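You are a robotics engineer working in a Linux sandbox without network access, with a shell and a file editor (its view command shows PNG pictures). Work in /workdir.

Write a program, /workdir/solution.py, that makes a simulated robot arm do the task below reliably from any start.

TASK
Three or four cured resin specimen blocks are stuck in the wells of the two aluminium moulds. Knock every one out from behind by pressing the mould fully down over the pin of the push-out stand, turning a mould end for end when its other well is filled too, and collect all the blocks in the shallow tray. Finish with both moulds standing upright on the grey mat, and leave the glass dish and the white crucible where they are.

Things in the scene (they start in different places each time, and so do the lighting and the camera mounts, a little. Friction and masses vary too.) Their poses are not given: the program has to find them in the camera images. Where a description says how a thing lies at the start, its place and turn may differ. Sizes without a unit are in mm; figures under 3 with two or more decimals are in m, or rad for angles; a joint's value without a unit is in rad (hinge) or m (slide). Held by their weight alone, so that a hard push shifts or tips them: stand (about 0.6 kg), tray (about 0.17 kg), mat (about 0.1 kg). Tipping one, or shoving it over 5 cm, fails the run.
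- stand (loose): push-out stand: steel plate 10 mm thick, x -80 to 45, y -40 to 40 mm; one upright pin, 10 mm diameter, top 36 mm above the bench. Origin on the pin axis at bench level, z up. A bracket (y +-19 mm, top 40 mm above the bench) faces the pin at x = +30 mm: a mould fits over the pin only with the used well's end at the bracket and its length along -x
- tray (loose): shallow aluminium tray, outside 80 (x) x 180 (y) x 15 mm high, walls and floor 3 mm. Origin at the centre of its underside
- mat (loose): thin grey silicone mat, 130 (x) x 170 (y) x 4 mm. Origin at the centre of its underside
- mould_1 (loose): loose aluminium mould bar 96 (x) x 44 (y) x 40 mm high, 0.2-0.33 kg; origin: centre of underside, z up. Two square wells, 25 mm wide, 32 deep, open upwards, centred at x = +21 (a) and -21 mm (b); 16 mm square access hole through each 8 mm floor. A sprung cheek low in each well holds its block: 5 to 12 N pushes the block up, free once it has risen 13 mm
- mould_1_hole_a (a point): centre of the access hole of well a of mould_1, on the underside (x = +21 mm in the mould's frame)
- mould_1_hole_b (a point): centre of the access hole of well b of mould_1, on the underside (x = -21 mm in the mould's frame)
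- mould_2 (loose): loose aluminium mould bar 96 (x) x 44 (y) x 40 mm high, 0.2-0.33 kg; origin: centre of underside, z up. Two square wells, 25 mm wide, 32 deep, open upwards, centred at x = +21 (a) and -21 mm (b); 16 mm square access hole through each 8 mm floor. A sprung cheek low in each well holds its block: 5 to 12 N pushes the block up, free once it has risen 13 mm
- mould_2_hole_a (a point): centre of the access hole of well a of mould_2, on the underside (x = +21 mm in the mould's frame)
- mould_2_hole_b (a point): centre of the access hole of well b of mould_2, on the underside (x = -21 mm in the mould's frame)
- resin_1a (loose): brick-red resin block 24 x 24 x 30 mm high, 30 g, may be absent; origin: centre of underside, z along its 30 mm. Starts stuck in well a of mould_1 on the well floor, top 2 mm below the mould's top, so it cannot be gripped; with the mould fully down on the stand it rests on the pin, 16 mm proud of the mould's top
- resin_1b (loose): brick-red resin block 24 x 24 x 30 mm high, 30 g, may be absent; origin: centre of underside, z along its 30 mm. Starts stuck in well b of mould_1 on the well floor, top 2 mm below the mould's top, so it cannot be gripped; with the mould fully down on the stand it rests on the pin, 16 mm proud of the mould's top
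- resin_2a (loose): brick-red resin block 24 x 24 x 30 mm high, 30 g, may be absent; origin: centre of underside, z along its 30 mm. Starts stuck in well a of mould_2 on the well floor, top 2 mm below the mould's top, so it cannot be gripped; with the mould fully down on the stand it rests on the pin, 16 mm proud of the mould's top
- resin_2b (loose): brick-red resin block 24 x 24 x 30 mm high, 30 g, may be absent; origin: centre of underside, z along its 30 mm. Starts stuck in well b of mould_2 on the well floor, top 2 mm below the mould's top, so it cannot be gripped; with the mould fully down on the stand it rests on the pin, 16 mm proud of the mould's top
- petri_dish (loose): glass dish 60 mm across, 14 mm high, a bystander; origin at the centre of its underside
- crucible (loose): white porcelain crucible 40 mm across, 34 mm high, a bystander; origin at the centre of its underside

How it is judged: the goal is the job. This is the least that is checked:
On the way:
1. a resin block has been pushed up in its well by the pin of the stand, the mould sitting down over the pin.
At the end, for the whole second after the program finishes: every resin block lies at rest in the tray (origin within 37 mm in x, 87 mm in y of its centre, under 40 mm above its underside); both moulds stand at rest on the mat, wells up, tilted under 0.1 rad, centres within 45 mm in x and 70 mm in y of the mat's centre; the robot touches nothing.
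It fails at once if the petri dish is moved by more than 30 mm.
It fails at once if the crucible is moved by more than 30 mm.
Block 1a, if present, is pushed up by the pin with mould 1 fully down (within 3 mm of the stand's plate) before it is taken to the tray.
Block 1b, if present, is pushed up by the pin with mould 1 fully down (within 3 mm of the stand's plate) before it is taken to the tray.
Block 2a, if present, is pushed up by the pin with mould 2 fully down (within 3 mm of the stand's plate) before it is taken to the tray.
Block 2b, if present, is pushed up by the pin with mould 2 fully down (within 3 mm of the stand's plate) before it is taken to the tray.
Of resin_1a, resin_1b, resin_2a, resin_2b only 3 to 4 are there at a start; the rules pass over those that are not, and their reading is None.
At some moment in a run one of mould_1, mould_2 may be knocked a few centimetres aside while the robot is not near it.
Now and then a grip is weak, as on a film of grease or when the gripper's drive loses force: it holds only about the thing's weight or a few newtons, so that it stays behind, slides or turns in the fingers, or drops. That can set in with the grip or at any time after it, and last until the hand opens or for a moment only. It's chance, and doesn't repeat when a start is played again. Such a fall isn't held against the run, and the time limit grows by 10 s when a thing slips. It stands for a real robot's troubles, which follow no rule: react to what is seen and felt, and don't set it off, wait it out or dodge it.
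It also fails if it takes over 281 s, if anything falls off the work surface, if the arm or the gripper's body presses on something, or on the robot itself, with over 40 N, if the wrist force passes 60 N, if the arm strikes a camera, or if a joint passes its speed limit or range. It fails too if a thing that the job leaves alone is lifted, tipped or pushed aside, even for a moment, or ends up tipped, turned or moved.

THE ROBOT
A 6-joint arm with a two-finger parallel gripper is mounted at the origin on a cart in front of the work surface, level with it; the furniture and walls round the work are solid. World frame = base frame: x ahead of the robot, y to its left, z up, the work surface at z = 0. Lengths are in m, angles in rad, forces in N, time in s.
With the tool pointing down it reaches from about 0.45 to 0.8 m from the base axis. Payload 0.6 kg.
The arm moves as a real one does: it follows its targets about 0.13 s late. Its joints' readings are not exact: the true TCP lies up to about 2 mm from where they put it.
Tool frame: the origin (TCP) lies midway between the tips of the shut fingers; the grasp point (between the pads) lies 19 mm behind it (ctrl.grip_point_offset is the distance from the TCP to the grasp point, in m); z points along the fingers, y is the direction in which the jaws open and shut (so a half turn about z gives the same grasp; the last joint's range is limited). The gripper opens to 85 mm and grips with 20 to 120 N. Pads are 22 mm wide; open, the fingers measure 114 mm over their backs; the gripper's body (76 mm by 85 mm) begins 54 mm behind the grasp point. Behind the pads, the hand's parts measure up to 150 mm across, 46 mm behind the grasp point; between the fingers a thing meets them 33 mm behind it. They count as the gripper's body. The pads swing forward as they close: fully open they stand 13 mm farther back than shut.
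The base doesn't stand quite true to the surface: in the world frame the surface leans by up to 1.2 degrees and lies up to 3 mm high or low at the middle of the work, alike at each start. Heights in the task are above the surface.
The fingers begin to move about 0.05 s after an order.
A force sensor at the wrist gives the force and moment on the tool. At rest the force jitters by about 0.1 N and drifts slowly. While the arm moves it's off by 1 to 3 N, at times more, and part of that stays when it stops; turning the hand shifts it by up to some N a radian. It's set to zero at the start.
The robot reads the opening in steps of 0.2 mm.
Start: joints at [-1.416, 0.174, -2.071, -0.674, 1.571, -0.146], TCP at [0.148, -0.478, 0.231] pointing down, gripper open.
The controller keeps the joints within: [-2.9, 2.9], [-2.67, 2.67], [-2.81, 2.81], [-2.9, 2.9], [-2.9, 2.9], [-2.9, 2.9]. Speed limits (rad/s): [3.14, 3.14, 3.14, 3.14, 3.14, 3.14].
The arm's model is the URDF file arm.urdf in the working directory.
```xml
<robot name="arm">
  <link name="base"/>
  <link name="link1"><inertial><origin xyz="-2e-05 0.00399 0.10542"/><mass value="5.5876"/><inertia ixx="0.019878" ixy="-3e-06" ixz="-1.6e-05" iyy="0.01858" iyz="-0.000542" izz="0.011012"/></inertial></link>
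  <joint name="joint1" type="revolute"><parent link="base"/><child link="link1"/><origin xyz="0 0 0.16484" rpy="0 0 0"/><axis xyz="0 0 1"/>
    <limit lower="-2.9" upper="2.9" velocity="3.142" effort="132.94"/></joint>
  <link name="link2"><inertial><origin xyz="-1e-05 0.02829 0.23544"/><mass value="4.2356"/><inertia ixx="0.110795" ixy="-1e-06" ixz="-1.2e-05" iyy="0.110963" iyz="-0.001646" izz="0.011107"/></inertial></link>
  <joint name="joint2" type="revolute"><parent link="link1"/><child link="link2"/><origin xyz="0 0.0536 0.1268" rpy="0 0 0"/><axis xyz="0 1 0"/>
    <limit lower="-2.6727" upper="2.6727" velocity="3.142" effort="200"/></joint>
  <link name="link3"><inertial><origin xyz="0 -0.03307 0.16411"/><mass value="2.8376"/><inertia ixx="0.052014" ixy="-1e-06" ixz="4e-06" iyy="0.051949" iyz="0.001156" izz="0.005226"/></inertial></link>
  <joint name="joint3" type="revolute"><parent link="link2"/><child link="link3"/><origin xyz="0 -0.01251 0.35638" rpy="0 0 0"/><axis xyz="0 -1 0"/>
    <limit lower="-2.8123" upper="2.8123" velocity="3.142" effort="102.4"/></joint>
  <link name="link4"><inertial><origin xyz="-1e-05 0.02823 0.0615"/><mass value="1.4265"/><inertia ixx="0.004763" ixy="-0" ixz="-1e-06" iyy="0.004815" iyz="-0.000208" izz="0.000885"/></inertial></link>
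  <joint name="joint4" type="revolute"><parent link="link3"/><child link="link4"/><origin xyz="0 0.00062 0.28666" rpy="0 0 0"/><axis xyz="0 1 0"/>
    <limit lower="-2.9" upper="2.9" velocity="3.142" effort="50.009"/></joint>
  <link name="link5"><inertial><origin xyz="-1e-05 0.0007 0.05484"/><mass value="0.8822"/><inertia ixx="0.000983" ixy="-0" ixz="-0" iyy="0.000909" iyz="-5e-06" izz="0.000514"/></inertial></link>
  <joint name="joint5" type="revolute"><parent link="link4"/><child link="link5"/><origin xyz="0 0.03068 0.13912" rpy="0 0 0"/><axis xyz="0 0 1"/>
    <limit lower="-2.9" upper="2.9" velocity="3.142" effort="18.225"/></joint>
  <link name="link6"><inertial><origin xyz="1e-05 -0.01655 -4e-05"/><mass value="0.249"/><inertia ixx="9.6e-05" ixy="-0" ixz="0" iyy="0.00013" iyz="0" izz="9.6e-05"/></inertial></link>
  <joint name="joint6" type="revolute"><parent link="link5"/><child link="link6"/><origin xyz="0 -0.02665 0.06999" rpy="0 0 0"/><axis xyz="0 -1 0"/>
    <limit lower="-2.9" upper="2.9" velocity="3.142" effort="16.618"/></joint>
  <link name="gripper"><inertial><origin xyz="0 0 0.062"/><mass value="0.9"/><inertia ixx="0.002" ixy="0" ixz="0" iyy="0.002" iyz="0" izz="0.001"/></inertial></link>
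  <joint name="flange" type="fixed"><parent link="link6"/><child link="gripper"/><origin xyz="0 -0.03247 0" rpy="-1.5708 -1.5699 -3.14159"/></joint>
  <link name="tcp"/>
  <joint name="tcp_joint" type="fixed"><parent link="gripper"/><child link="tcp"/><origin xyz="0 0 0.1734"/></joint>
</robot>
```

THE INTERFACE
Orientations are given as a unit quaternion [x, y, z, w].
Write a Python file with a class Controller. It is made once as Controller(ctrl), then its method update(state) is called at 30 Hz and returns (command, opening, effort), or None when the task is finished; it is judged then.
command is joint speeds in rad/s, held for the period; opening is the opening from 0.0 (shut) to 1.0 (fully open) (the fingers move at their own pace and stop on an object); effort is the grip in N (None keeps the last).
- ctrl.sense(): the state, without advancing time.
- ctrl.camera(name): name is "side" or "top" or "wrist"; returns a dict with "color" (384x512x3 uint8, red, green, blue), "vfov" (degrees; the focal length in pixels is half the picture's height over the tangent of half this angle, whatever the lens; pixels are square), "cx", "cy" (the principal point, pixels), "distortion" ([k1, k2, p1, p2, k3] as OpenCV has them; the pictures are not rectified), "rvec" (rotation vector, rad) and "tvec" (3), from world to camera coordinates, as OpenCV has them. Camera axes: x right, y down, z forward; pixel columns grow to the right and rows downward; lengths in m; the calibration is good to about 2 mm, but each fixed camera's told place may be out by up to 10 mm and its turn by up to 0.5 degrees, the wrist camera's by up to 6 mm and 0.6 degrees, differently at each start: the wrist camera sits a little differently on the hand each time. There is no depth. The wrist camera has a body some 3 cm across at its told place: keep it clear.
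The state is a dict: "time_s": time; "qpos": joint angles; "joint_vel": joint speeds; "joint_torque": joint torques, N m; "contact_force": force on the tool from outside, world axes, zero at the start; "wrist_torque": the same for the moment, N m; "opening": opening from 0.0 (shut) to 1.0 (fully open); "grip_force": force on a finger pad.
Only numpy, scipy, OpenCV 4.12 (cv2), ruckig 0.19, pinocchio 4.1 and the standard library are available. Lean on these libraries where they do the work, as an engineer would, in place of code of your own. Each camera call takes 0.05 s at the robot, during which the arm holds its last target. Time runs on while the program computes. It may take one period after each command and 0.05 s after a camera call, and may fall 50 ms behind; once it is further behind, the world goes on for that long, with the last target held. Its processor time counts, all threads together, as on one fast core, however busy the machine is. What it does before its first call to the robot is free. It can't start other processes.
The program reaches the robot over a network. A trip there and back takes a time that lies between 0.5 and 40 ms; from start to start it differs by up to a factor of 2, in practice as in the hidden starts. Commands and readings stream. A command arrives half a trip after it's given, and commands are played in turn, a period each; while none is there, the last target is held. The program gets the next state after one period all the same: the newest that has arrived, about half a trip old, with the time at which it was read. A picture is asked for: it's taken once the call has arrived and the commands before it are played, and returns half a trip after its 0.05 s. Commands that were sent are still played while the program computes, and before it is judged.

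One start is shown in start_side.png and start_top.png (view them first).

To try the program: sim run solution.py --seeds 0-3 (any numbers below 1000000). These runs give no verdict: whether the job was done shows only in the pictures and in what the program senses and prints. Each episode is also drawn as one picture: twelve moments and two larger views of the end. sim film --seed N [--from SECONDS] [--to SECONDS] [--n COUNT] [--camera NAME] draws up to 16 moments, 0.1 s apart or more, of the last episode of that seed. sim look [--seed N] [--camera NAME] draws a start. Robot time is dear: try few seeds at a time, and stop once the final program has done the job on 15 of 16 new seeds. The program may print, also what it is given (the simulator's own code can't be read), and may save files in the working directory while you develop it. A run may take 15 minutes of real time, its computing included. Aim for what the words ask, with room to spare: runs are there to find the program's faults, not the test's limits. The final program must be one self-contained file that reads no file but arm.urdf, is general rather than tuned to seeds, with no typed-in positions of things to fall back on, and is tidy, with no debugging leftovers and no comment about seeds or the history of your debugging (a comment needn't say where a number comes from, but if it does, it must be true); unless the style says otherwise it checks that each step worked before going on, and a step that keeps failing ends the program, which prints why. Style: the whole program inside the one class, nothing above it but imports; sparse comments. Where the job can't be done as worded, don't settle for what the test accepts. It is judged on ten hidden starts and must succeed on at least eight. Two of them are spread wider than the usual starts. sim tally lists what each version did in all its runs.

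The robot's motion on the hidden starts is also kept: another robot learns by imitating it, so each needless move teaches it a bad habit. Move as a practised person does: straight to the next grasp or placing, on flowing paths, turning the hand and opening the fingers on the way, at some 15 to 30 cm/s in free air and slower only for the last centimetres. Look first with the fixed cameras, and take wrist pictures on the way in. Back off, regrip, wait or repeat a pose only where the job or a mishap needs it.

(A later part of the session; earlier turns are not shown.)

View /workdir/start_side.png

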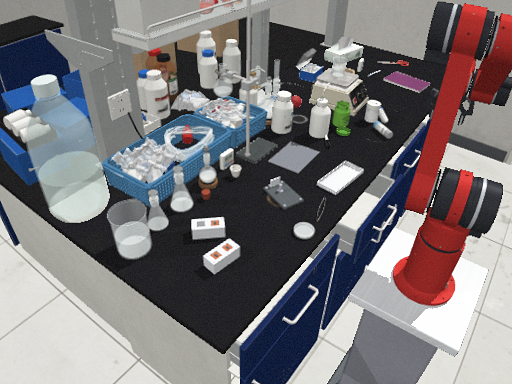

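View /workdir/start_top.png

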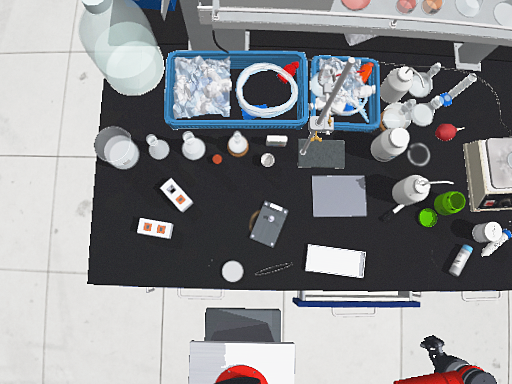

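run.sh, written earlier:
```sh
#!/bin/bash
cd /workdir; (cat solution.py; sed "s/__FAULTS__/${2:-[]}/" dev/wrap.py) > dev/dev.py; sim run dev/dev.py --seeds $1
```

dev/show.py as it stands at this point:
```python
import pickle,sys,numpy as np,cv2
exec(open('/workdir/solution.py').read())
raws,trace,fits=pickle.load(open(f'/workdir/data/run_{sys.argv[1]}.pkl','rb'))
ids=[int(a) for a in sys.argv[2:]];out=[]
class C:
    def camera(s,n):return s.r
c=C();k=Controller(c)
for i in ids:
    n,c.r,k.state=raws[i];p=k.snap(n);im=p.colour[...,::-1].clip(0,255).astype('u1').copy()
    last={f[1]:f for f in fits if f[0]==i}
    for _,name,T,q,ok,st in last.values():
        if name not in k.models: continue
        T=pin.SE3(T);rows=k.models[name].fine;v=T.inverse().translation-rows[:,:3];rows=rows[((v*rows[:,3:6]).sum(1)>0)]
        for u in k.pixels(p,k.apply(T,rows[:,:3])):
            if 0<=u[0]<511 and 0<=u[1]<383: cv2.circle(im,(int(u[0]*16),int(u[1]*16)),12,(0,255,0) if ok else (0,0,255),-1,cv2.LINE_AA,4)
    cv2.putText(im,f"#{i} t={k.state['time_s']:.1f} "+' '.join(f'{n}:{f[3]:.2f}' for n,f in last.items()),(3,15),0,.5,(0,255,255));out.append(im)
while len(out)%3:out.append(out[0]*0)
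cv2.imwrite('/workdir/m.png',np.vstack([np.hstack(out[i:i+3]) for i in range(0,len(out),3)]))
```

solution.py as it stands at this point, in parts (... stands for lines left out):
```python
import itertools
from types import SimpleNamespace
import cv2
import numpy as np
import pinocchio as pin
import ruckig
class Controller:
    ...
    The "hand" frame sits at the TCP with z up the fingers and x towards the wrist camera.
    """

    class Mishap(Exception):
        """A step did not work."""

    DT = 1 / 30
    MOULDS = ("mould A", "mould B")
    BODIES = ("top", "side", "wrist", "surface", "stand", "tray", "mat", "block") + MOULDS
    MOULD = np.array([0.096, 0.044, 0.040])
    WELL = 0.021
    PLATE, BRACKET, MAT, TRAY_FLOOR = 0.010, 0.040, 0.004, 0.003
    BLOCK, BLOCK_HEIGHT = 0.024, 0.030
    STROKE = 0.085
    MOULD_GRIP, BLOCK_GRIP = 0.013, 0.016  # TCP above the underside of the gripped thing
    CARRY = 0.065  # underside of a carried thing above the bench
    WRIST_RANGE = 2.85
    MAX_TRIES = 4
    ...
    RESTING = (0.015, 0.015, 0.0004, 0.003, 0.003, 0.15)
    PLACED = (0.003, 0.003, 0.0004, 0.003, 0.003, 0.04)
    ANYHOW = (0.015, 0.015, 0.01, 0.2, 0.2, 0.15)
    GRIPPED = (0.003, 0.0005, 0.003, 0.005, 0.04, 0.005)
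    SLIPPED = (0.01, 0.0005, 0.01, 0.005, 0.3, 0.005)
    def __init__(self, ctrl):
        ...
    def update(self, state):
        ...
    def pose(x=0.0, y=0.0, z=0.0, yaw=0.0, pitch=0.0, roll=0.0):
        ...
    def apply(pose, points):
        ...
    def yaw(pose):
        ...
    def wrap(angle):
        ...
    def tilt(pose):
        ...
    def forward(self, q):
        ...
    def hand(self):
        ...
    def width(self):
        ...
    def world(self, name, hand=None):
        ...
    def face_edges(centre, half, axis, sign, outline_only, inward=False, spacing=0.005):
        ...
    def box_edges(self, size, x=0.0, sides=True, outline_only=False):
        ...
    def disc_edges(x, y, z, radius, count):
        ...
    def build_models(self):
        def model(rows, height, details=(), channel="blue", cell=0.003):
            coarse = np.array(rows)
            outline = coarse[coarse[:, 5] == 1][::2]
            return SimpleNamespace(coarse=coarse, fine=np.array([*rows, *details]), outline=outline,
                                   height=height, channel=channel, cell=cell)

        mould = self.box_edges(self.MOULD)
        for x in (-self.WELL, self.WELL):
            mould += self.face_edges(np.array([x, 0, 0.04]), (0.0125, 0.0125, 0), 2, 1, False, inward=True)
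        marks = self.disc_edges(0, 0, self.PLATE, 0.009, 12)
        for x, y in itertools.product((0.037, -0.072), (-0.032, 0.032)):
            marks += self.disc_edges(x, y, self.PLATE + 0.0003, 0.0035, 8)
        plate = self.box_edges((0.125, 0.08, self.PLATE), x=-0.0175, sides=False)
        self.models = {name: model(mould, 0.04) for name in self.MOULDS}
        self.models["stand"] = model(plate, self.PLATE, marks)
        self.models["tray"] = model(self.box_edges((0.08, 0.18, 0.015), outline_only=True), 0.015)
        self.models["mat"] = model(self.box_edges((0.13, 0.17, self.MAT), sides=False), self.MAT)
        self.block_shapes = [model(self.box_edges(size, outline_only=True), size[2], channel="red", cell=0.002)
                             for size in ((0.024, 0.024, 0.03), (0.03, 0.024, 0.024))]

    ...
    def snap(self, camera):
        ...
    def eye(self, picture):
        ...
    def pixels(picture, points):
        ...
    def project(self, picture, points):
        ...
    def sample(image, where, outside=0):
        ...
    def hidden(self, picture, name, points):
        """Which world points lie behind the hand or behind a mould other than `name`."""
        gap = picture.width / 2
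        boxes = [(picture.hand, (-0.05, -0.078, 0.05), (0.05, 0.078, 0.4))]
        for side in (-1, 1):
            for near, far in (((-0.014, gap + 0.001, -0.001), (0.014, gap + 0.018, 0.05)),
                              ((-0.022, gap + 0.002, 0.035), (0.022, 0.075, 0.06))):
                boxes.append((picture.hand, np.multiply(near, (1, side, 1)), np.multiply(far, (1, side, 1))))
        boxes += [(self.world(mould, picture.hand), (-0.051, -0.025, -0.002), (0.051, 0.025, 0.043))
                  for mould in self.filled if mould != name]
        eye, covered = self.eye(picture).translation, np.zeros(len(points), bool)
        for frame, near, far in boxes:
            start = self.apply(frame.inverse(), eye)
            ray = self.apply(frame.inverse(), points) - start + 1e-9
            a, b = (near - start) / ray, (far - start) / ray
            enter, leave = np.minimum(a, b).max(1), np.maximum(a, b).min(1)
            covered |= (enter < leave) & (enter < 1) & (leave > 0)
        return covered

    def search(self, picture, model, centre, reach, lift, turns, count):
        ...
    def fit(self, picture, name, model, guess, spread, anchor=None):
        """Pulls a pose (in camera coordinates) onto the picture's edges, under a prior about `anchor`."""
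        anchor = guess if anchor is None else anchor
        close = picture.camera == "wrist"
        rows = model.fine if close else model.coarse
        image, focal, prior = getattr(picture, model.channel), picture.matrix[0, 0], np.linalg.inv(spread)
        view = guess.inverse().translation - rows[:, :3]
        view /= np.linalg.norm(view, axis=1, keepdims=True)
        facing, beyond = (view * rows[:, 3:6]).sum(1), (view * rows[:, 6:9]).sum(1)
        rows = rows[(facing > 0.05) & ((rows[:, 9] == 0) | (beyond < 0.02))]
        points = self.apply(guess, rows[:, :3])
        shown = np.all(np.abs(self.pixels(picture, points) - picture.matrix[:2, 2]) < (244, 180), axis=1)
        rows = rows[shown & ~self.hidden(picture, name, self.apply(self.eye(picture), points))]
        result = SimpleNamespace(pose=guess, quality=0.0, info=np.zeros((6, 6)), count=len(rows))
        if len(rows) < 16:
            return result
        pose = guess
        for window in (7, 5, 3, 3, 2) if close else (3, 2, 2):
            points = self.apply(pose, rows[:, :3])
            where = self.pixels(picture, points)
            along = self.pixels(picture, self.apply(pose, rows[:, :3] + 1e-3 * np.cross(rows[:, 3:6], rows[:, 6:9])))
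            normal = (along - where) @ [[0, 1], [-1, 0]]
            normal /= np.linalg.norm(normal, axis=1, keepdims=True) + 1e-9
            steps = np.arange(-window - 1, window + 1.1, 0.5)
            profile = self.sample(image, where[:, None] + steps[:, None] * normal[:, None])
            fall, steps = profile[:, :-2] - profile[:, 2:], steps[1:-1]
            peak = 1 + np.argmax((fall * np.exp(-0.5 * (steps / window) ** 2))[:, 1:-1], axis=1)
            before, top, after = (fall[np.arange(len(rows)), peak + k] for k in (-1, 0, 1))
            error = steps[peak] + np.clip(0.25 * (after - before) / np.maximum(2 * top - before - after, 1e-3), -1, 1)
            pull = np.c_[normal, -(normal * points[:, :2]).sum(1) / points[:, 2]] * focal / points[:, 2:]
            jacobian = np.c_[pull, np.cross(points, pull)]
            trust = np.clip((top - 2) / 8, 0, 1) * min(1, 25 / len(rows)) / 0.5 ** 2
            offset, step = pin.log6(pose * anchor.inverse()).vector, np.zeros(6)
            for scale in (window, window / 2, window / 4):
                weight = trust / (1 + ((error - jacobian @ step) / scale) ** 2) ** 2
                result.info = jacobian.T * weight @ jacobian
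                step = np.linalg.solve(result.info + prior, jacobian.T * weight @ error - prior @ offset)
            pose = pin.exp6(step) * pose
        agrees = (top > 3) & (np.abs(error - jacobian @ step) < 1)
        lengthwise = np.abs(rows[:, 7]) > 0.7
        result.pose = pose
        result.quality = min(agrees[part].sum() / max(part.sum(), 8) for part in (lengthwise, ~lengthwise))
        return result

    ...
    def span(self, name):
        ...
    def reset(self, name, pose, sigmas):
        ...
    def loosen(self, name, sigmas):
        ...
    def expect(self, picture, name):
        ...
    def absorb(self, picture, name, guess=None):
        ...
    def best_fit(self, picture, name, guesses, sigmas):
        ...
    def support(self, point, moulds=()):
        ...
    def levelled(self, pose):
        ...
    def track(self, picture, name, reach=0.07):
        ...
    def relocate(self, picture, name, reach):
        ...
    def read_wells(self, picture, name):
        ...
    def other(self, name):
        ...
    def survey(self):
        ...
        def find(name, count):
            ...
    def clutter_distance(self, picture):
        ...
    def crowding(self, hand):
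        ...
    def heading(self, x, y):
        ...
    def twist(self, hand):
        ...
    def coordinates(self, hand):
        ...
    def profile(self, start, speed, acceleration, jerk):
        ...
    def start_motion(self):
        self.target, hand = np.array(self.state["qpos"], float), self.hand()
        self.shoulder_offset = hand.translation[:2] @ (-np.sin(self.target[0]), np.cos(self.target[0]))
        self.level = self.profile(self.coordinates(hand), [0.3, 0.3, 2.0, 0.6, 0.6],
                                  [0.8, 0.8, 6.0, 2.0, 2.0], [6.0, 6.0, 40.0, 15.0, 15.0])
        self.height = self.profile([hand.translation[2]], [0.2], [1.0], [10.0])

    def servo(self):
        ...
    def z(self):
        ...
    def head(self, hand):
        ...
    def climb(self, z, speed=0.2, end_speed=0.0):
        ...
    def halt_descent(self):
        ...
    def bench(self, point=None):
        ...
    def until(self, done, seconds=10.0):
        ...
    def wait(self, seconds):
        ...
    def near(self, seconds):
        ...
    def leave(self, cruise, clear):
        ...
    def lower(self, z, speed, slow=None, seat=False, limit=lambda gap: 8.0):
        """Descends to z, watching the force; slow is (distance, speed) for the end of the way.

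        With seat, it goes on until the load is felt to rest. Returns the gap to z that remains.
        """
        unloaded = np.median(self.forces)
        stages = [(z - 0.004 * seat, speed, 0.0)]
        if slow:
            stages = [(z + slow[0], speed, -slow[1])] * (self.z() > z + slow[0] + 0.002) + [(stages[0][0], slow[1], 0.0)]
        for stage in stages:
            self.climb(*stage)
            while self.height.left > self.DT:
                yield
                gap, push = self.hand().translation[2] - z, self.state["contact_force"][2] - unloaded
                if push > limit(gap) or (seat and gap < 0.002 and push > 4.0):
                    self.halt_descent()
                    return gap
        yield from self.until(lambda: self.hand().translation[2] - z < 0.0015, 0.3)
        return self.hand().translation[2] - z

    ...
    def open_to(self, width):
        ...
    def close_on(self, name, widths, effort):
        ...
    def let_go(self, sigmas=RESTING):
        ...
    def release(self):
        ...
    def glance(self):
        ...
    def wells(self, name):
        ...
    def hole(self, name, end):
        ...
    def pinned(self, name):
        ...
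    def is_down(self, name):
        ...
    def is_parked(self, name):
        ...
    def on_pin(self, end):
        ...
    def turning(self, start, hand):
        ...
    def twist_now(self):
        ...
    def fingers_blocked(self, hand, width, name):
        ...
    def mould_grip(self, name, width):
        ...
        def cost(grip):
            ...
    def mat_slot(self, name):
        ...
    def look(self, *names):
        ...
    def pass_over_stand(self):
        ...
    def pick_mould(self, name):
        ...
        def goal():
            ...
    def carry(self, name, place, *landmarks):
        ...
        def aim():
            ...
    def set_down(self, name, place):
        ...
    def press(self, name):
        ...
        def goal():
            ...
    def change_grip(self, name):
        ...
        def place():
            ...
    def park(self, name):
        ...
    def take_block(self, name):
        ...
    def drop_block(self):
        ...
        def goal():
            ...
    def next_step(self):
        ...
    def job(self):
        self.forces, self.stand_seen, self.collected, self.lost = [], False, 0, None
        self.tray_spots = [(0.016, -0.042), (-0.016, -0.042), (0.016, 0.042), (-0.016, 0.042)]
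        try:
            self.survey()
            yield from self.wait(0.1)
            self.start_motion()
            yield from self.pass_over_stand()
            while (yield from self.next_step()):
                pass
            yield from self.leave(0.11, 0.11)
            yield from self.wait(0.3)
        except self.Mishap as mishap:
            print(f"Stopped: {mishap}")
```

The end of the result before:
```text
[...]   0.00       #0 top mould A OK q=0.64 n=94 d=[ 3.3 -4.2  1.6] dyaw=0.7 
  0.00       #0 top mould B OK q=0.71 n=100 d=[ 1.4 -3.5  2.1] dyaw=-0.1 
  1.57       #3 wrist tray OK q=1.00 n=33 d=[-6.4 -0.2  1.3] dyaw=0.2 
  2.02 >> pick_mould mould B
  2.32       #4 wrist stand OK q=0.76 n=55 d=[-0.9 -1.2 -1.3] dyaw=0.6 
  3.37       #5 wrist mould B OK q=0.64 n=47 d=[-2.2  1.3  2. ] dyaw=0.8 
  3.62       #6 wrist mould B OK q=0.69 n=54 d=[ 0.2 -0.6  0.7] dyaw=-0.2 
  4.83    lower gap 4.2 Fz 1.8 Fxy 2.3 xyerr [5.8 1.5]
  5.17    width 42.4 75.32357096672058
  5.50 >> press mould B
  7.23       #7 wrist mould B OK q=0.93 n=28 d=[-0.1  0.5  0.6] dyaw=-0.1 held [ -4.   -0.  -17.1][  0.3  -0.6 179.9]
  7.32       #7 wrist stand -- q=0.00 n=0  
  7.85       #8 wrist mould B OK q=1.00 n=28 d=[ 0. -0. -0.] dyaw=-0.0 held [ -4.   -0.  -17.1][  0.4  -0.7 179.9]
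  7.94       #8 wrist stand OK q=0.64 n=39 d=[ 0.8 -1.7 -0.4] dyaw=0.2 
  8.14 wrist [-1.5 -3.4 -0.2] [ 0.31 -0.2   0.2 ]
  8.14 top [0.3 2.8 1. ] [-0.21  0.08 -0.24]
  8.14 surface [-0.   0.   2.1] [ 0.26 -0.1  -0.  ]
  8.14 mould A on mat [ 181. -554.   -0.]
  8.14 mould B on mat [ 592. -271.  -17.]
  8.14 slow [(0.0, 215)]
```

```bash
cd /workdir; python dev/show.py 1652 3 4 5 6 7 8; python -c "
import pickle,numpy as np
np.set_printoptions(precision=4,suppress=True,linewidth=200)
r,t,f=pickle.load(open('data/run_1652.pkl','rb'))
for s in t[:12]+t[130:145]:print(round(s['time_s'],2),s['qpos'],s['q'],s['joint_torque'].round(1))
for x in r[:3]:print(x[1]['tvec'])
"
```

View /workdir/m.png

```text
0.0 [-1.4163  0.1737 -2.0801 -0.6685  1.5708 -0.1462] None [  0.1 -24.1  15.9  -4.7   0.   -0. ]
0.27 [-1.4163  0.1737 -2.0802 -0.6685  1.5708 -0.1462] None [  0.1 -24.2  15.9  -4.6   0.    0. ]
0.3 [-1.4163  0.1737 -2.0801 -0.6685  1.5708 -0.1462] None [  0.1 -24.2  15.9  -4.6   0.   -0. ]
0.33 [-1.4163  0.1737 -2.0801 -0.6685  1.5708 -0.1462] [-1.4163  0.1738 -2.0803 -0.6688  1.5708 -0.1461] [  0.1 -24.2  15.8  -4.7   0.    0. ]
0.37 [-1.4163  0.1737 -2.0801 -0.6686  1.5708 -0.1462] [-1.4157  0.1742 -2.0817 -0.6706  1.5708 -0.1458] [  0.1 -24.3  15.8  -4.7   0.    0. ]
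0.4 [-1.4164  0.1737 -2.0801 -0.6685  1.5708 -0.1462] [-1.4141  0.1754 -2.0855 -0.6756  1.5708 -0.1447] [  0.3 -24.1  15.6  -4.7   0.1   0. ]
0.43 [-1.4164  0.1737 -2.0801 -0.6685  1.5708 -0.1462] [-1.4109  0.1773 -2.0922 -0.6843  1.5709 -0.1428] [  1.2 -23.2  15.2  -5.5   0.    0.1]
0.47 [-1.4163  0.1738 -2.0803 -0.6691  1.5707 -0.1462] [-1.4058  0.1789 -2.1017 -0.6955  1.5709 -0.1396] [  2.3 -20.6  14.2  -6.2   0.    0.2]
0.5 [-1.4159  0.1739 -2.0809 -0.6721  1.5706 -0.1459] [-1.3986  0.1796 -2.1132 -0.7078  1.5711 -0.1351] [  3.4 -17.5  13.2  -6.3   0.    0.3]
0.53 [-1.4146  0.174  -2.0828 -0.6781  1.5706 -0.1445] [-1.3892  0.1792 -2.1264 -0.7207  1.5712 -0.1293] [  4.4 -16.7  11.9  -5.9   0.1   0.2]
0.57 [-1.4118  0.1746 -2.0867 -0.6868  1.5705 -0.1425] [-1.3776  0.1776 -2.1412 -0.7341  1.5714 -0.1222] [  5.  -16.6  10.6  -5.4   0.1   0.2]
0.6 [-1.4074  0.1757 -2.0934 -0.6967  1.5705 -0.1395] [-1.3637  0.1752 -2.1574 -0.748   1.5716 -0.1139] [  5.6 -17.8  10.2  -5.2   0.2   0.3]
4.77 [ 0.2449  0.884  -1.8703 -1.1977  1.5783  0.8453] [ 0.2447  0.8844 -1.8803 -1.1926  1.5784  0.8453] [ -1.8 -33.7  11.1  -5.3   0.2   0.2]
4.8 [ 0.2448  0.8841 -1.8705 -1.1977  1.5784  0.8453] [ 0.2447  0.8844 -1.8803 -1.1926  1.5784  0.8453] [ -1.8 -33.9  11.3  -5.4   0.3   0.2]
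4.83 [ 0.2448  0.8842 -1.8707 -1.1976  1.5784  0.8453] [ 0.2447  0.8844 -1.8803 -1.1926  1.5784  0.8453] [ -1.8 -34.   11.2  -5.4   0.2   0.2]
4.87 [ 0.2448  0.8842 -1.8706 -1.1976  1.5784  0.8453] [ 0.2447  0.8844 -1.8803 -1.1926  1.5784  0.8453] [ -1.8 -34.   11.1  -5.5   0.2   0.2]
4.9 [ 0.2448  0.8841 -1.8705 -1.1977  1.5784  0.8452] [ 0.2447  0.8844 -1.8803 -1.1926  1.5784  0.8453] [ -1.8 -34.1  11.   -5.5   0.2   0.2]
4.93 [ 0.2448  0.884  -1.8704 -1.1978  1.5784  0.8452] [ 0.2447  0.8844 -1.8803 -1.1926  1.5784  0.8453] [ -1.8 -34.1  11.   -5.5   0.2   0.2]
4.97 [ 0.2448  0.8841 -1.8705 -1.1978  1.5783  0.8453] [ 0.2447  0.8844 -1.8803 -1.1926  1.5784  0.8453] [ -1.8 -34.   10.8  -5.4   0.2   0.2]
5.0 [ 0.2447  0.8841 -1.8708 -1.1976  1.577   0.8453] [ 0.2447  0.8844 -1.8803 -1.1926  1.5784  0.8453] [ -1.8 -33.9  10.8  -5.5   0.3   0.2]
5.03 [ 0.2445  0.8842 -1.8707 -1.1977  1.5782  0.8452] [ 0.2447  0.8844 -1.8803 -1.1926  1.5784  0.8453] [ -1.4 -33.8  10.7  -5.5   0.2   0.2]
5.07 [ 0.2446  0.8835 -1.87   -1.1987  1.578   0.8452] [ 0.2447  0.8844 -1.8803 -1.1926  1.5784  0.8453] [ -1.5 -33.7  10.7  -4.6   0.3   0.2]
5.1 [ 0.2447  0.8837 -1.8697 -1.1992  1.5786  0.8453] [ 0.2447  0.8844 -1.8803 -1.1926  1.5784  0.8453] [ -1.6 -33.3  10.2  -4.9   0.1   0.2]
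5.13 [ 0.2448  0.884  -1.8704 -1.1993  1.5784  0.8452] [ 0.2447  0.8844 -1.8803 -1.1926  1.5784  0.8453] [ -1.6 -33.2  10.1  -4.6   0.2   0.2]
5.17 [ 0.2447  0.8839 -1.8703 -1.1989  1.5787  0.8453] [ 0.2447  0.8842 -1.8803 -1.1925  1.5784  0.8453] [ -1.6 -32.9  10.   -4.9   0.2   0.2]
5.2 [ 0.2447  0.8839 -1.8702 -1.1986  1.5786  0.8453] [ 0.2447  0.8831 -1.8805 -1.1915  1.5784  0.8453] [ -1.6 -32.8   9.8  -4.9   0.2   0.2]
5.23 [ 0.2447  0.8839 -1.8703 -1.199   1.5785  0.8453] [ 0.2447  0.8798 -1.881  -1.1887  1.5784  0.8453] [ -1.6 -33.1   9.6  -4.8   0.2   0.2]
[0.0172 0.5851 1.3145]
[0.5029 0.2457 1.0791]
[-0.0105  0.4224  0.5434]
```

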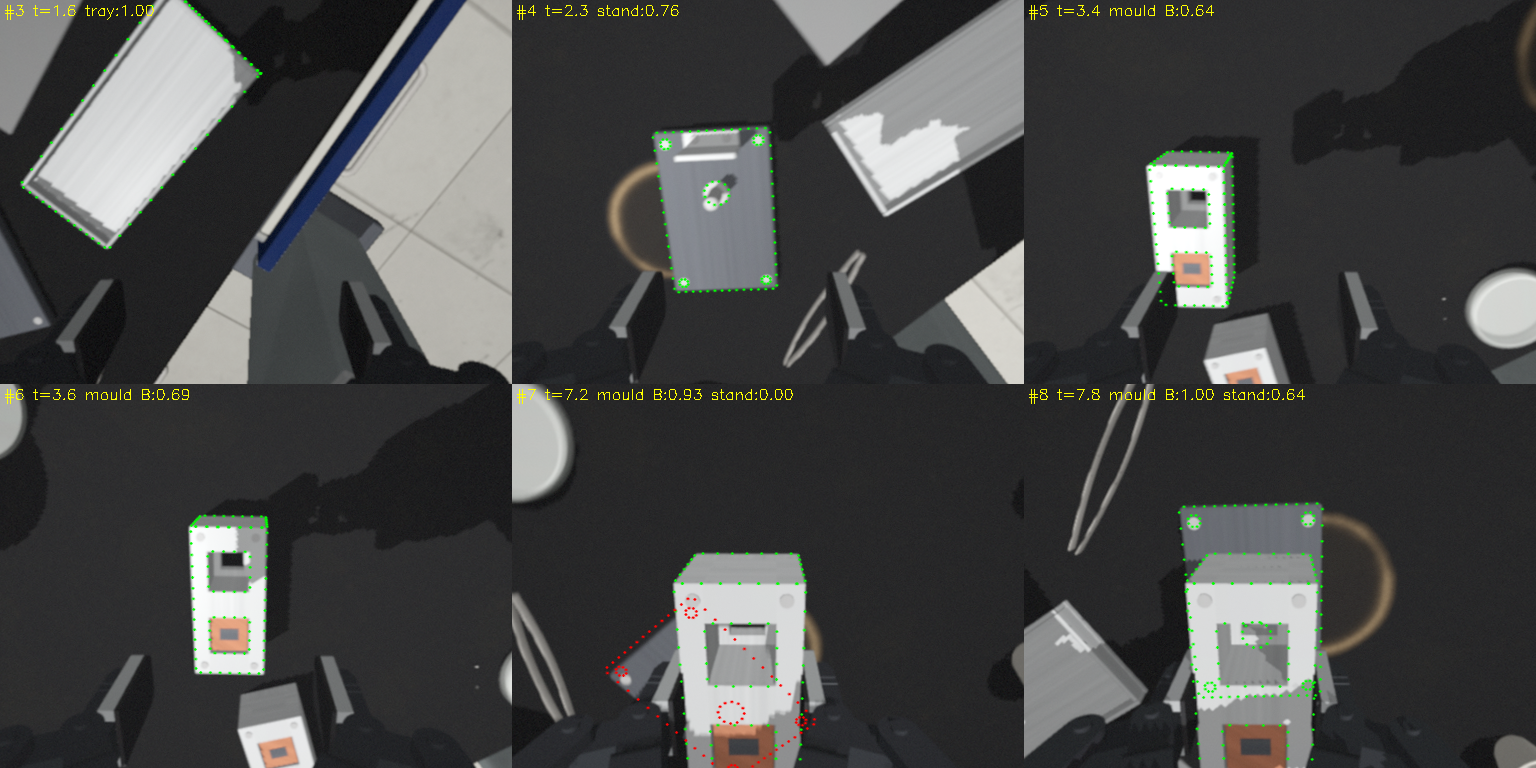

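```bash
cd /workdir; python - <<'E'
s=open('solution.py').read()
s=s.replace("(-0.05, -0.078, 0.05), (0.05, 0.078, 0.4)","(-0.038, -0.045, 0.073), (0.038, 0.045, 0.4)")
s=s.replace("((-0.022, gap + 0.002, 0.035), (0.022, 0.075, 0.06))","((-0.019, gap + 0.002, 0.04), (0.019, 0.075, 0.08))")
s=s.replace("""        self.target, hand = np.array(self.state["qpos"], float), self.hand()
""","""        # The arm's own target begins at the start joints; the first readings sag away from them.
        self.target = np.array(self.START)
        hand = self.forward(self.target) * self.flip
""")
s=s.replace("""    MOULDS = (""","""    START = (-1.416, 0.174, -2.071, -0.674, 1.571, -0.146)
    MOULDS = (""",1)
s=s.replace("""            yield from self.wait(0.1)
            self.start_motion()""","""            self.start_motion()""")
s=s.replace("""        stages = [(z - 0.004 * seat, speed, 0.0)]
        if slow:
            stages = [(z + slow[0], speed, -slow[1])] * (self.z() > z + slow[0] + 0.002) + [(stages[0][0], slow[1], 0.0)]
""","""        stages = [(z - 0.004 * seat, slow[1] if slow else speed, 0.0)]
        if slow and self.z() > z + slow[0] + 0.002:
            stages.insert(0, (z + slow[0], speed, -slow[1]))
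""")
open('solution.py','w').write(s)
E
cat > dev/resid.py <<'E'
import pickle,sys,numpy as np,cv2
src=open('/workdir/solution.py').read().replace("        result.pose = pose\n","        result.pose = pose; result.rows=rows; result.err=error-jacobian@step; result.top=top; result.agrees=agrees\n")
exec(src)
raws,trace,fits=pickle.load(open(f'/workdir/data/run_{sys.argv[1]}.pkl','rb'))
ids=[int(a) for a in sys.argv[2:]];out=[]
class C:
    def camera(s,n):return s.r
c=C();k=Controller(c);_,c.r,k.state=raws[2];k.snap('wrist')
for i in ids:
    n,c.r,k.state=raws[i];p=k.snap(n);Z=3;im=cv2.resize(p.colour[...,::-1].clip(0,255).astype('u1'),None,fx=Z,fy=Z,interpolation=cv2.INTER_CUBIC);U=[]
    for _,name,T,q,ok,(b,cov,held,filled) in {f[1]:f for f in fits if f[0]==i}.values():
        k.body={a:pin.SE3(v) for a,v in b.items()};k.cov=cov;k.held=held;k.filled=filled
        seen,J,S=k.expect(p,name);r=k.fit(p,name,k.models[name],pin.SE3(T),S,seen);print(i,name,q,r.quality,r.count)
        if not hasattr(r,'rows'):continue
        for u,a,t in zip(k.pixels(p,k.apply(r.pose,r.rows[:,:3])),r.agrees,r.top):
            U.append(u);u=(u+.5)*Z-.5;cv2.circle(im,(int(u[0]*16),int(u[1]*16)),28,(0,255,0) if a else (0,0,255) if t>3 else (255,0,0),-1,cv2.LINE_AA,4)
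    m=np.clip((np.mean(U,0) if U else np.array([256,192]))*Z-[256,330],0,[512*Z-512,384*Z-660]).astype(int);out.append(im[m[1]:m[1]+660,m[0]:m[0]+512].copy());cv2.putText(out[-1],f'#{i}',(3,15),0,.5,(0,255,255))
while len(out)%3:out.append(out[0]*0)
cv2.imwrite('/workdir/m.png',np.vstack([np.hstack(out[i:i+3]) for i in range(0,len(out),3)]))
E
python dev/resid.py 1652 0 4 5 6 7 8
```

View /workdir/m.png

```text
0 stand 0.9642857142857143 0.9642857142857143 56
0 mat 1.0 1.0 56
0 tray 0.96 0.96 64
0 mould A 0.64 0.68 94
0 mould B 0.7142857142857143 0.6964285714285714 100
4 stand 0.7586206896551724 0.8461538461538461 100
5 mould B 0.6363636363636364 0.6 88
6 mould B 0.6875 0.625 93
7 mould B 0.9285714285714286 0.9375 54
7 stand 0.0 0.375 19
8 mould B 1.0 0.9666666666666667 52
8 stand 0.6363636363636364 0.6363636363636364 38
```

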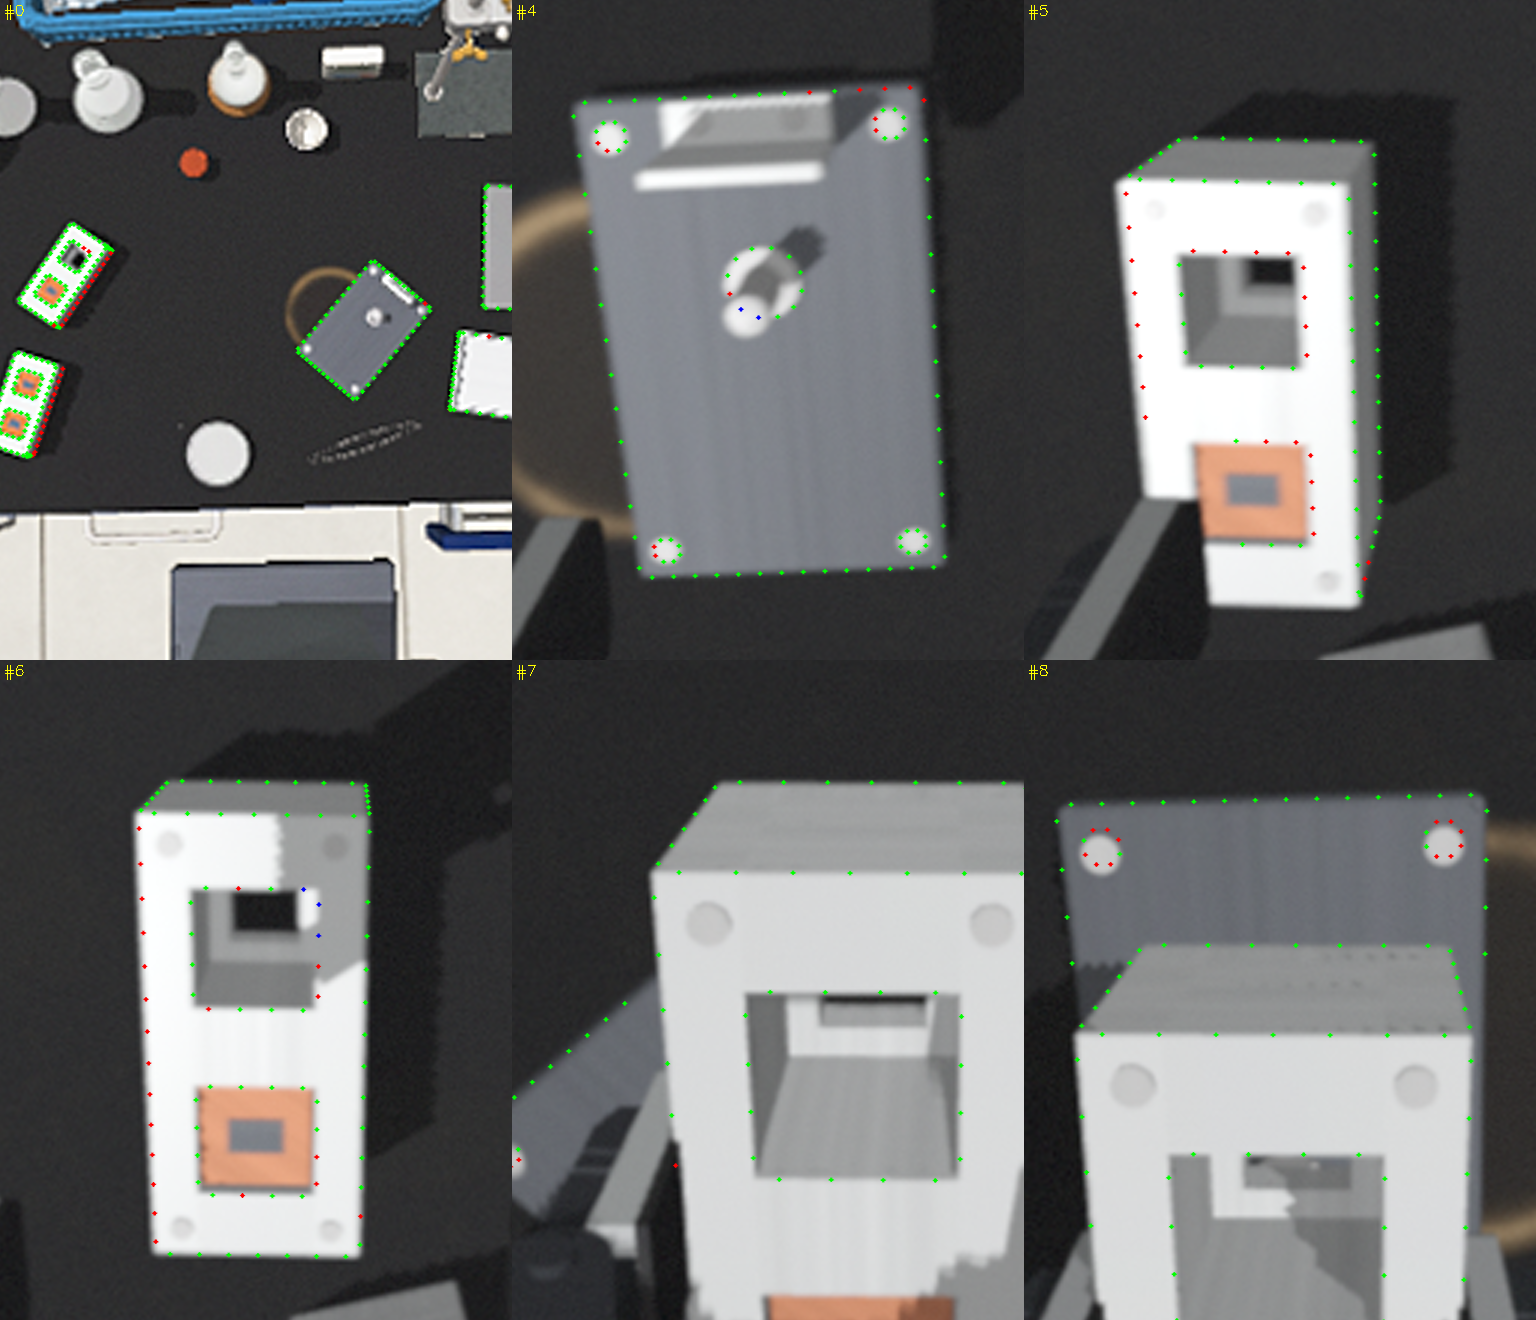

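```bash
cd /workdir; python - <<'E'
s=open('solution.py').read()
s=s.replace("x=-0.0175, sides=False)","x=-0.0175, outline_only=True)")
s=s.replace("""            pull = np.c_[""","""            bright, dark = (profile[np.arange(len(rows)), np.clip(peak + k, 0, len(steps) + 1)] for k in (-3, 5))
            error -= 0.5 * (bright - dark) / (bright + dark + 1) + 0.3 * (bright > 245)  # bright faces bloom
            pull = np.c_[""")
s=s.replace("jacobian @ step) < 1)","jacobian @ step) < 1.2)")
open('solution.py','w').write(s)
E
dev/run.sh 2; cat $(ls -t data/log* | head -1)
```

```text
seed 2: ran (17.12 s, 0.07 s of it while the program computed)
  peaks (forces smoothed over 0.04 s; joint_speed as a share of its limit): {'wrist_N': 10.36, 'joint_speed': 0.64}
  printed:
    Traceback (most recent call last):
      File "/workdir/dev/dev.py", line 942, in update
        try: r=super().update(state)
               ~~~~~~~~~~~~~~^^^^^^^
      File "/workdir/dev/dev.py", line 70, in update
        next(self.script)
        ~~~~^^^^^^^^^^^^^
      File "/workdir/dev/dev.py", line 892, in job
        while (yield from self.next_step()):
               ^^^^^^^^^^^^^^^^^^^^^^^^^^^
      File "/workdir/dev/dev.py", line 872, in next_step
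        yield from self.press(self.held) if self.wells(self.held) else self.park(self.held)
      File "/workdir/dev/dev.py", line 919, in g
        try: r=yield from f(*a,**k)
               ^^^^^^^^^^^^^^^^^^^^
      File "/workdir/dev/dev.py", line 830, in park
        neighbours = [other] * self.is_parked(other)
                     ~~~~~~~~^~~~~~~~~~~~~~~~~~~~~~~
    TypeError: can't multiply sequence by non-int of type 'numpy.bool'
    
    tag 1743 collected 1 slow [(0.0, 217)]
seed 2 drawn, picture: /workdir/pics/film_5_2.png
1 run
  0.00       #0 top stand OK q=1.00 n=42 d=[ 0.1 -0.9 -2.6] dyaw=-1.9 
  0.00       #0 top mat OK q=1.00 n=56 d=[ 1.  -2.7 -1.5] dyaw=1.1 
  0.00       #0 top tray OK q=1.00 n=64 d=[-1.3 -1.9 -0.8] dyaw=0.2 
  0.00       #0 top mould A OK q=0.66 n=94 d=[1.8 0.7 0.2] dyaw=0.6 
  0.00       #0 top mould B OK q=0.73 n=100 d=[2. 1. 0.] dyaw=-0.1 
  1.49       #3 wrist tray -- q=0.44 n=45  
  1.49       #3 wrist tray OK q=1.00 n=47 d=[-5.8  1.5  5.5] dyaw=0.4 
  1.94 >> pick_mould mould B
  2.21       #4 wrist stand OK q=0.81 n=83 d=[-1.4 -1.7 -2.2] dyaw=0.6 
  3.33       #5 wrist mould B OK q=0.60 n=98 d=[-0.4 -3.5  7.5] dyaw=0.3 
  3.74       #6 wrist mould B OK q=0.92 n=93 d=[-0.3 -1.1  1.2] dyaw=0.0 
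  4.53    lower gap 0.5 Fz 1.4 Fxy 2.2 xyerr [-1.3 -0.6]
  4.86    width 42.5 75.25649785995483
  5.19 >> press mould B
  6.92       #7 wrist mould B OK q=0.91 n=54 d=[-0.1  0.3  0.3] dyaw=0.0 held [ -0.5   0.  -13.9][ 1.0e-01 -3.0e-01 -1.8e+02]
  7.01       #7 wrist stand OK q=0.75 n=18 d=[ 1.7 -2.3  0.1] dyaw=-0.0 
  7.54       #8 wrist mould B OK q=0.91 n=56 d=[0.1 0.  0. ] dyaw=0.0 held [  1.9  -0.2 -13.9][   0.2   -0.2 -180. ]
  7.63       #8 wrist stand OK q=0.89 n=50 d=[-0.7  0.4  0.7] dyaw=-0.1 
  8.97    lower gap 1.4 Fz 4.6 Fxy 1.8 xyerr [ 0.2 -0.4]
  8.97       #9 wrist mould B OK q=0.91 n=56 d=[-0.1  0.1 -0.1] dyaw=-0.0 held [  0.7  -0.1 -13.7][  0.3   0.2 179.8]
  9.05       #9 wrist stand OK q=0.71 n=50 d=[ 0.  -0.  -0.1] dyaw=0.0 
  9.12       #10 top mould A OK q=0.68 n=94 d=[ 0.1 -0.1 -0. ] dyaw=-0.0 
  9.20 >> take_block mould B
 10.07    width 23.0 32.56469964981079
 10.33 >> drop_block
 12.57    lower gap 1.5 Fz 2.1 Fxy 2.4 xyerr [-0.  -0.4]
 12.60       #11 top mould A OK q=0.72 n=94 d=[-0.   0.1 -0. ] dyaw=-0.1 
 12.68 >> pick_mould mould B
 13.68       #12 wrist mould B -- q=0.42 n=80  
 14.17       #13 wrist mould B OK q=0.86 n=93 d=[ 1.6 -2.   0.3] dyaw=-0.4 
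 15.12    lower gap 0.8 Fz 1.1 Fxy 1.7 xyerr [-0.9  0.4]
 15.38    width 42.7 75.19671678543091
 15.72 >> park mould B
 15.72 wrist [-0.8 -4.6 -0.7] [ 0.2  -0.35  0.84]
 15.72 top [ 0.4  2.3 -1.8] [-0.15  0.07 -0.16]
 15.72 surface [ 0.  -0.   2.6] [ 0.42 -0.04 -0.  ]
 15.72 mould A on mat [ 184. -562.   -0.]
 15.72 mould B on mat [ 592. -274.  -14.]
 15.72 slow [(0.0, 217)]
```

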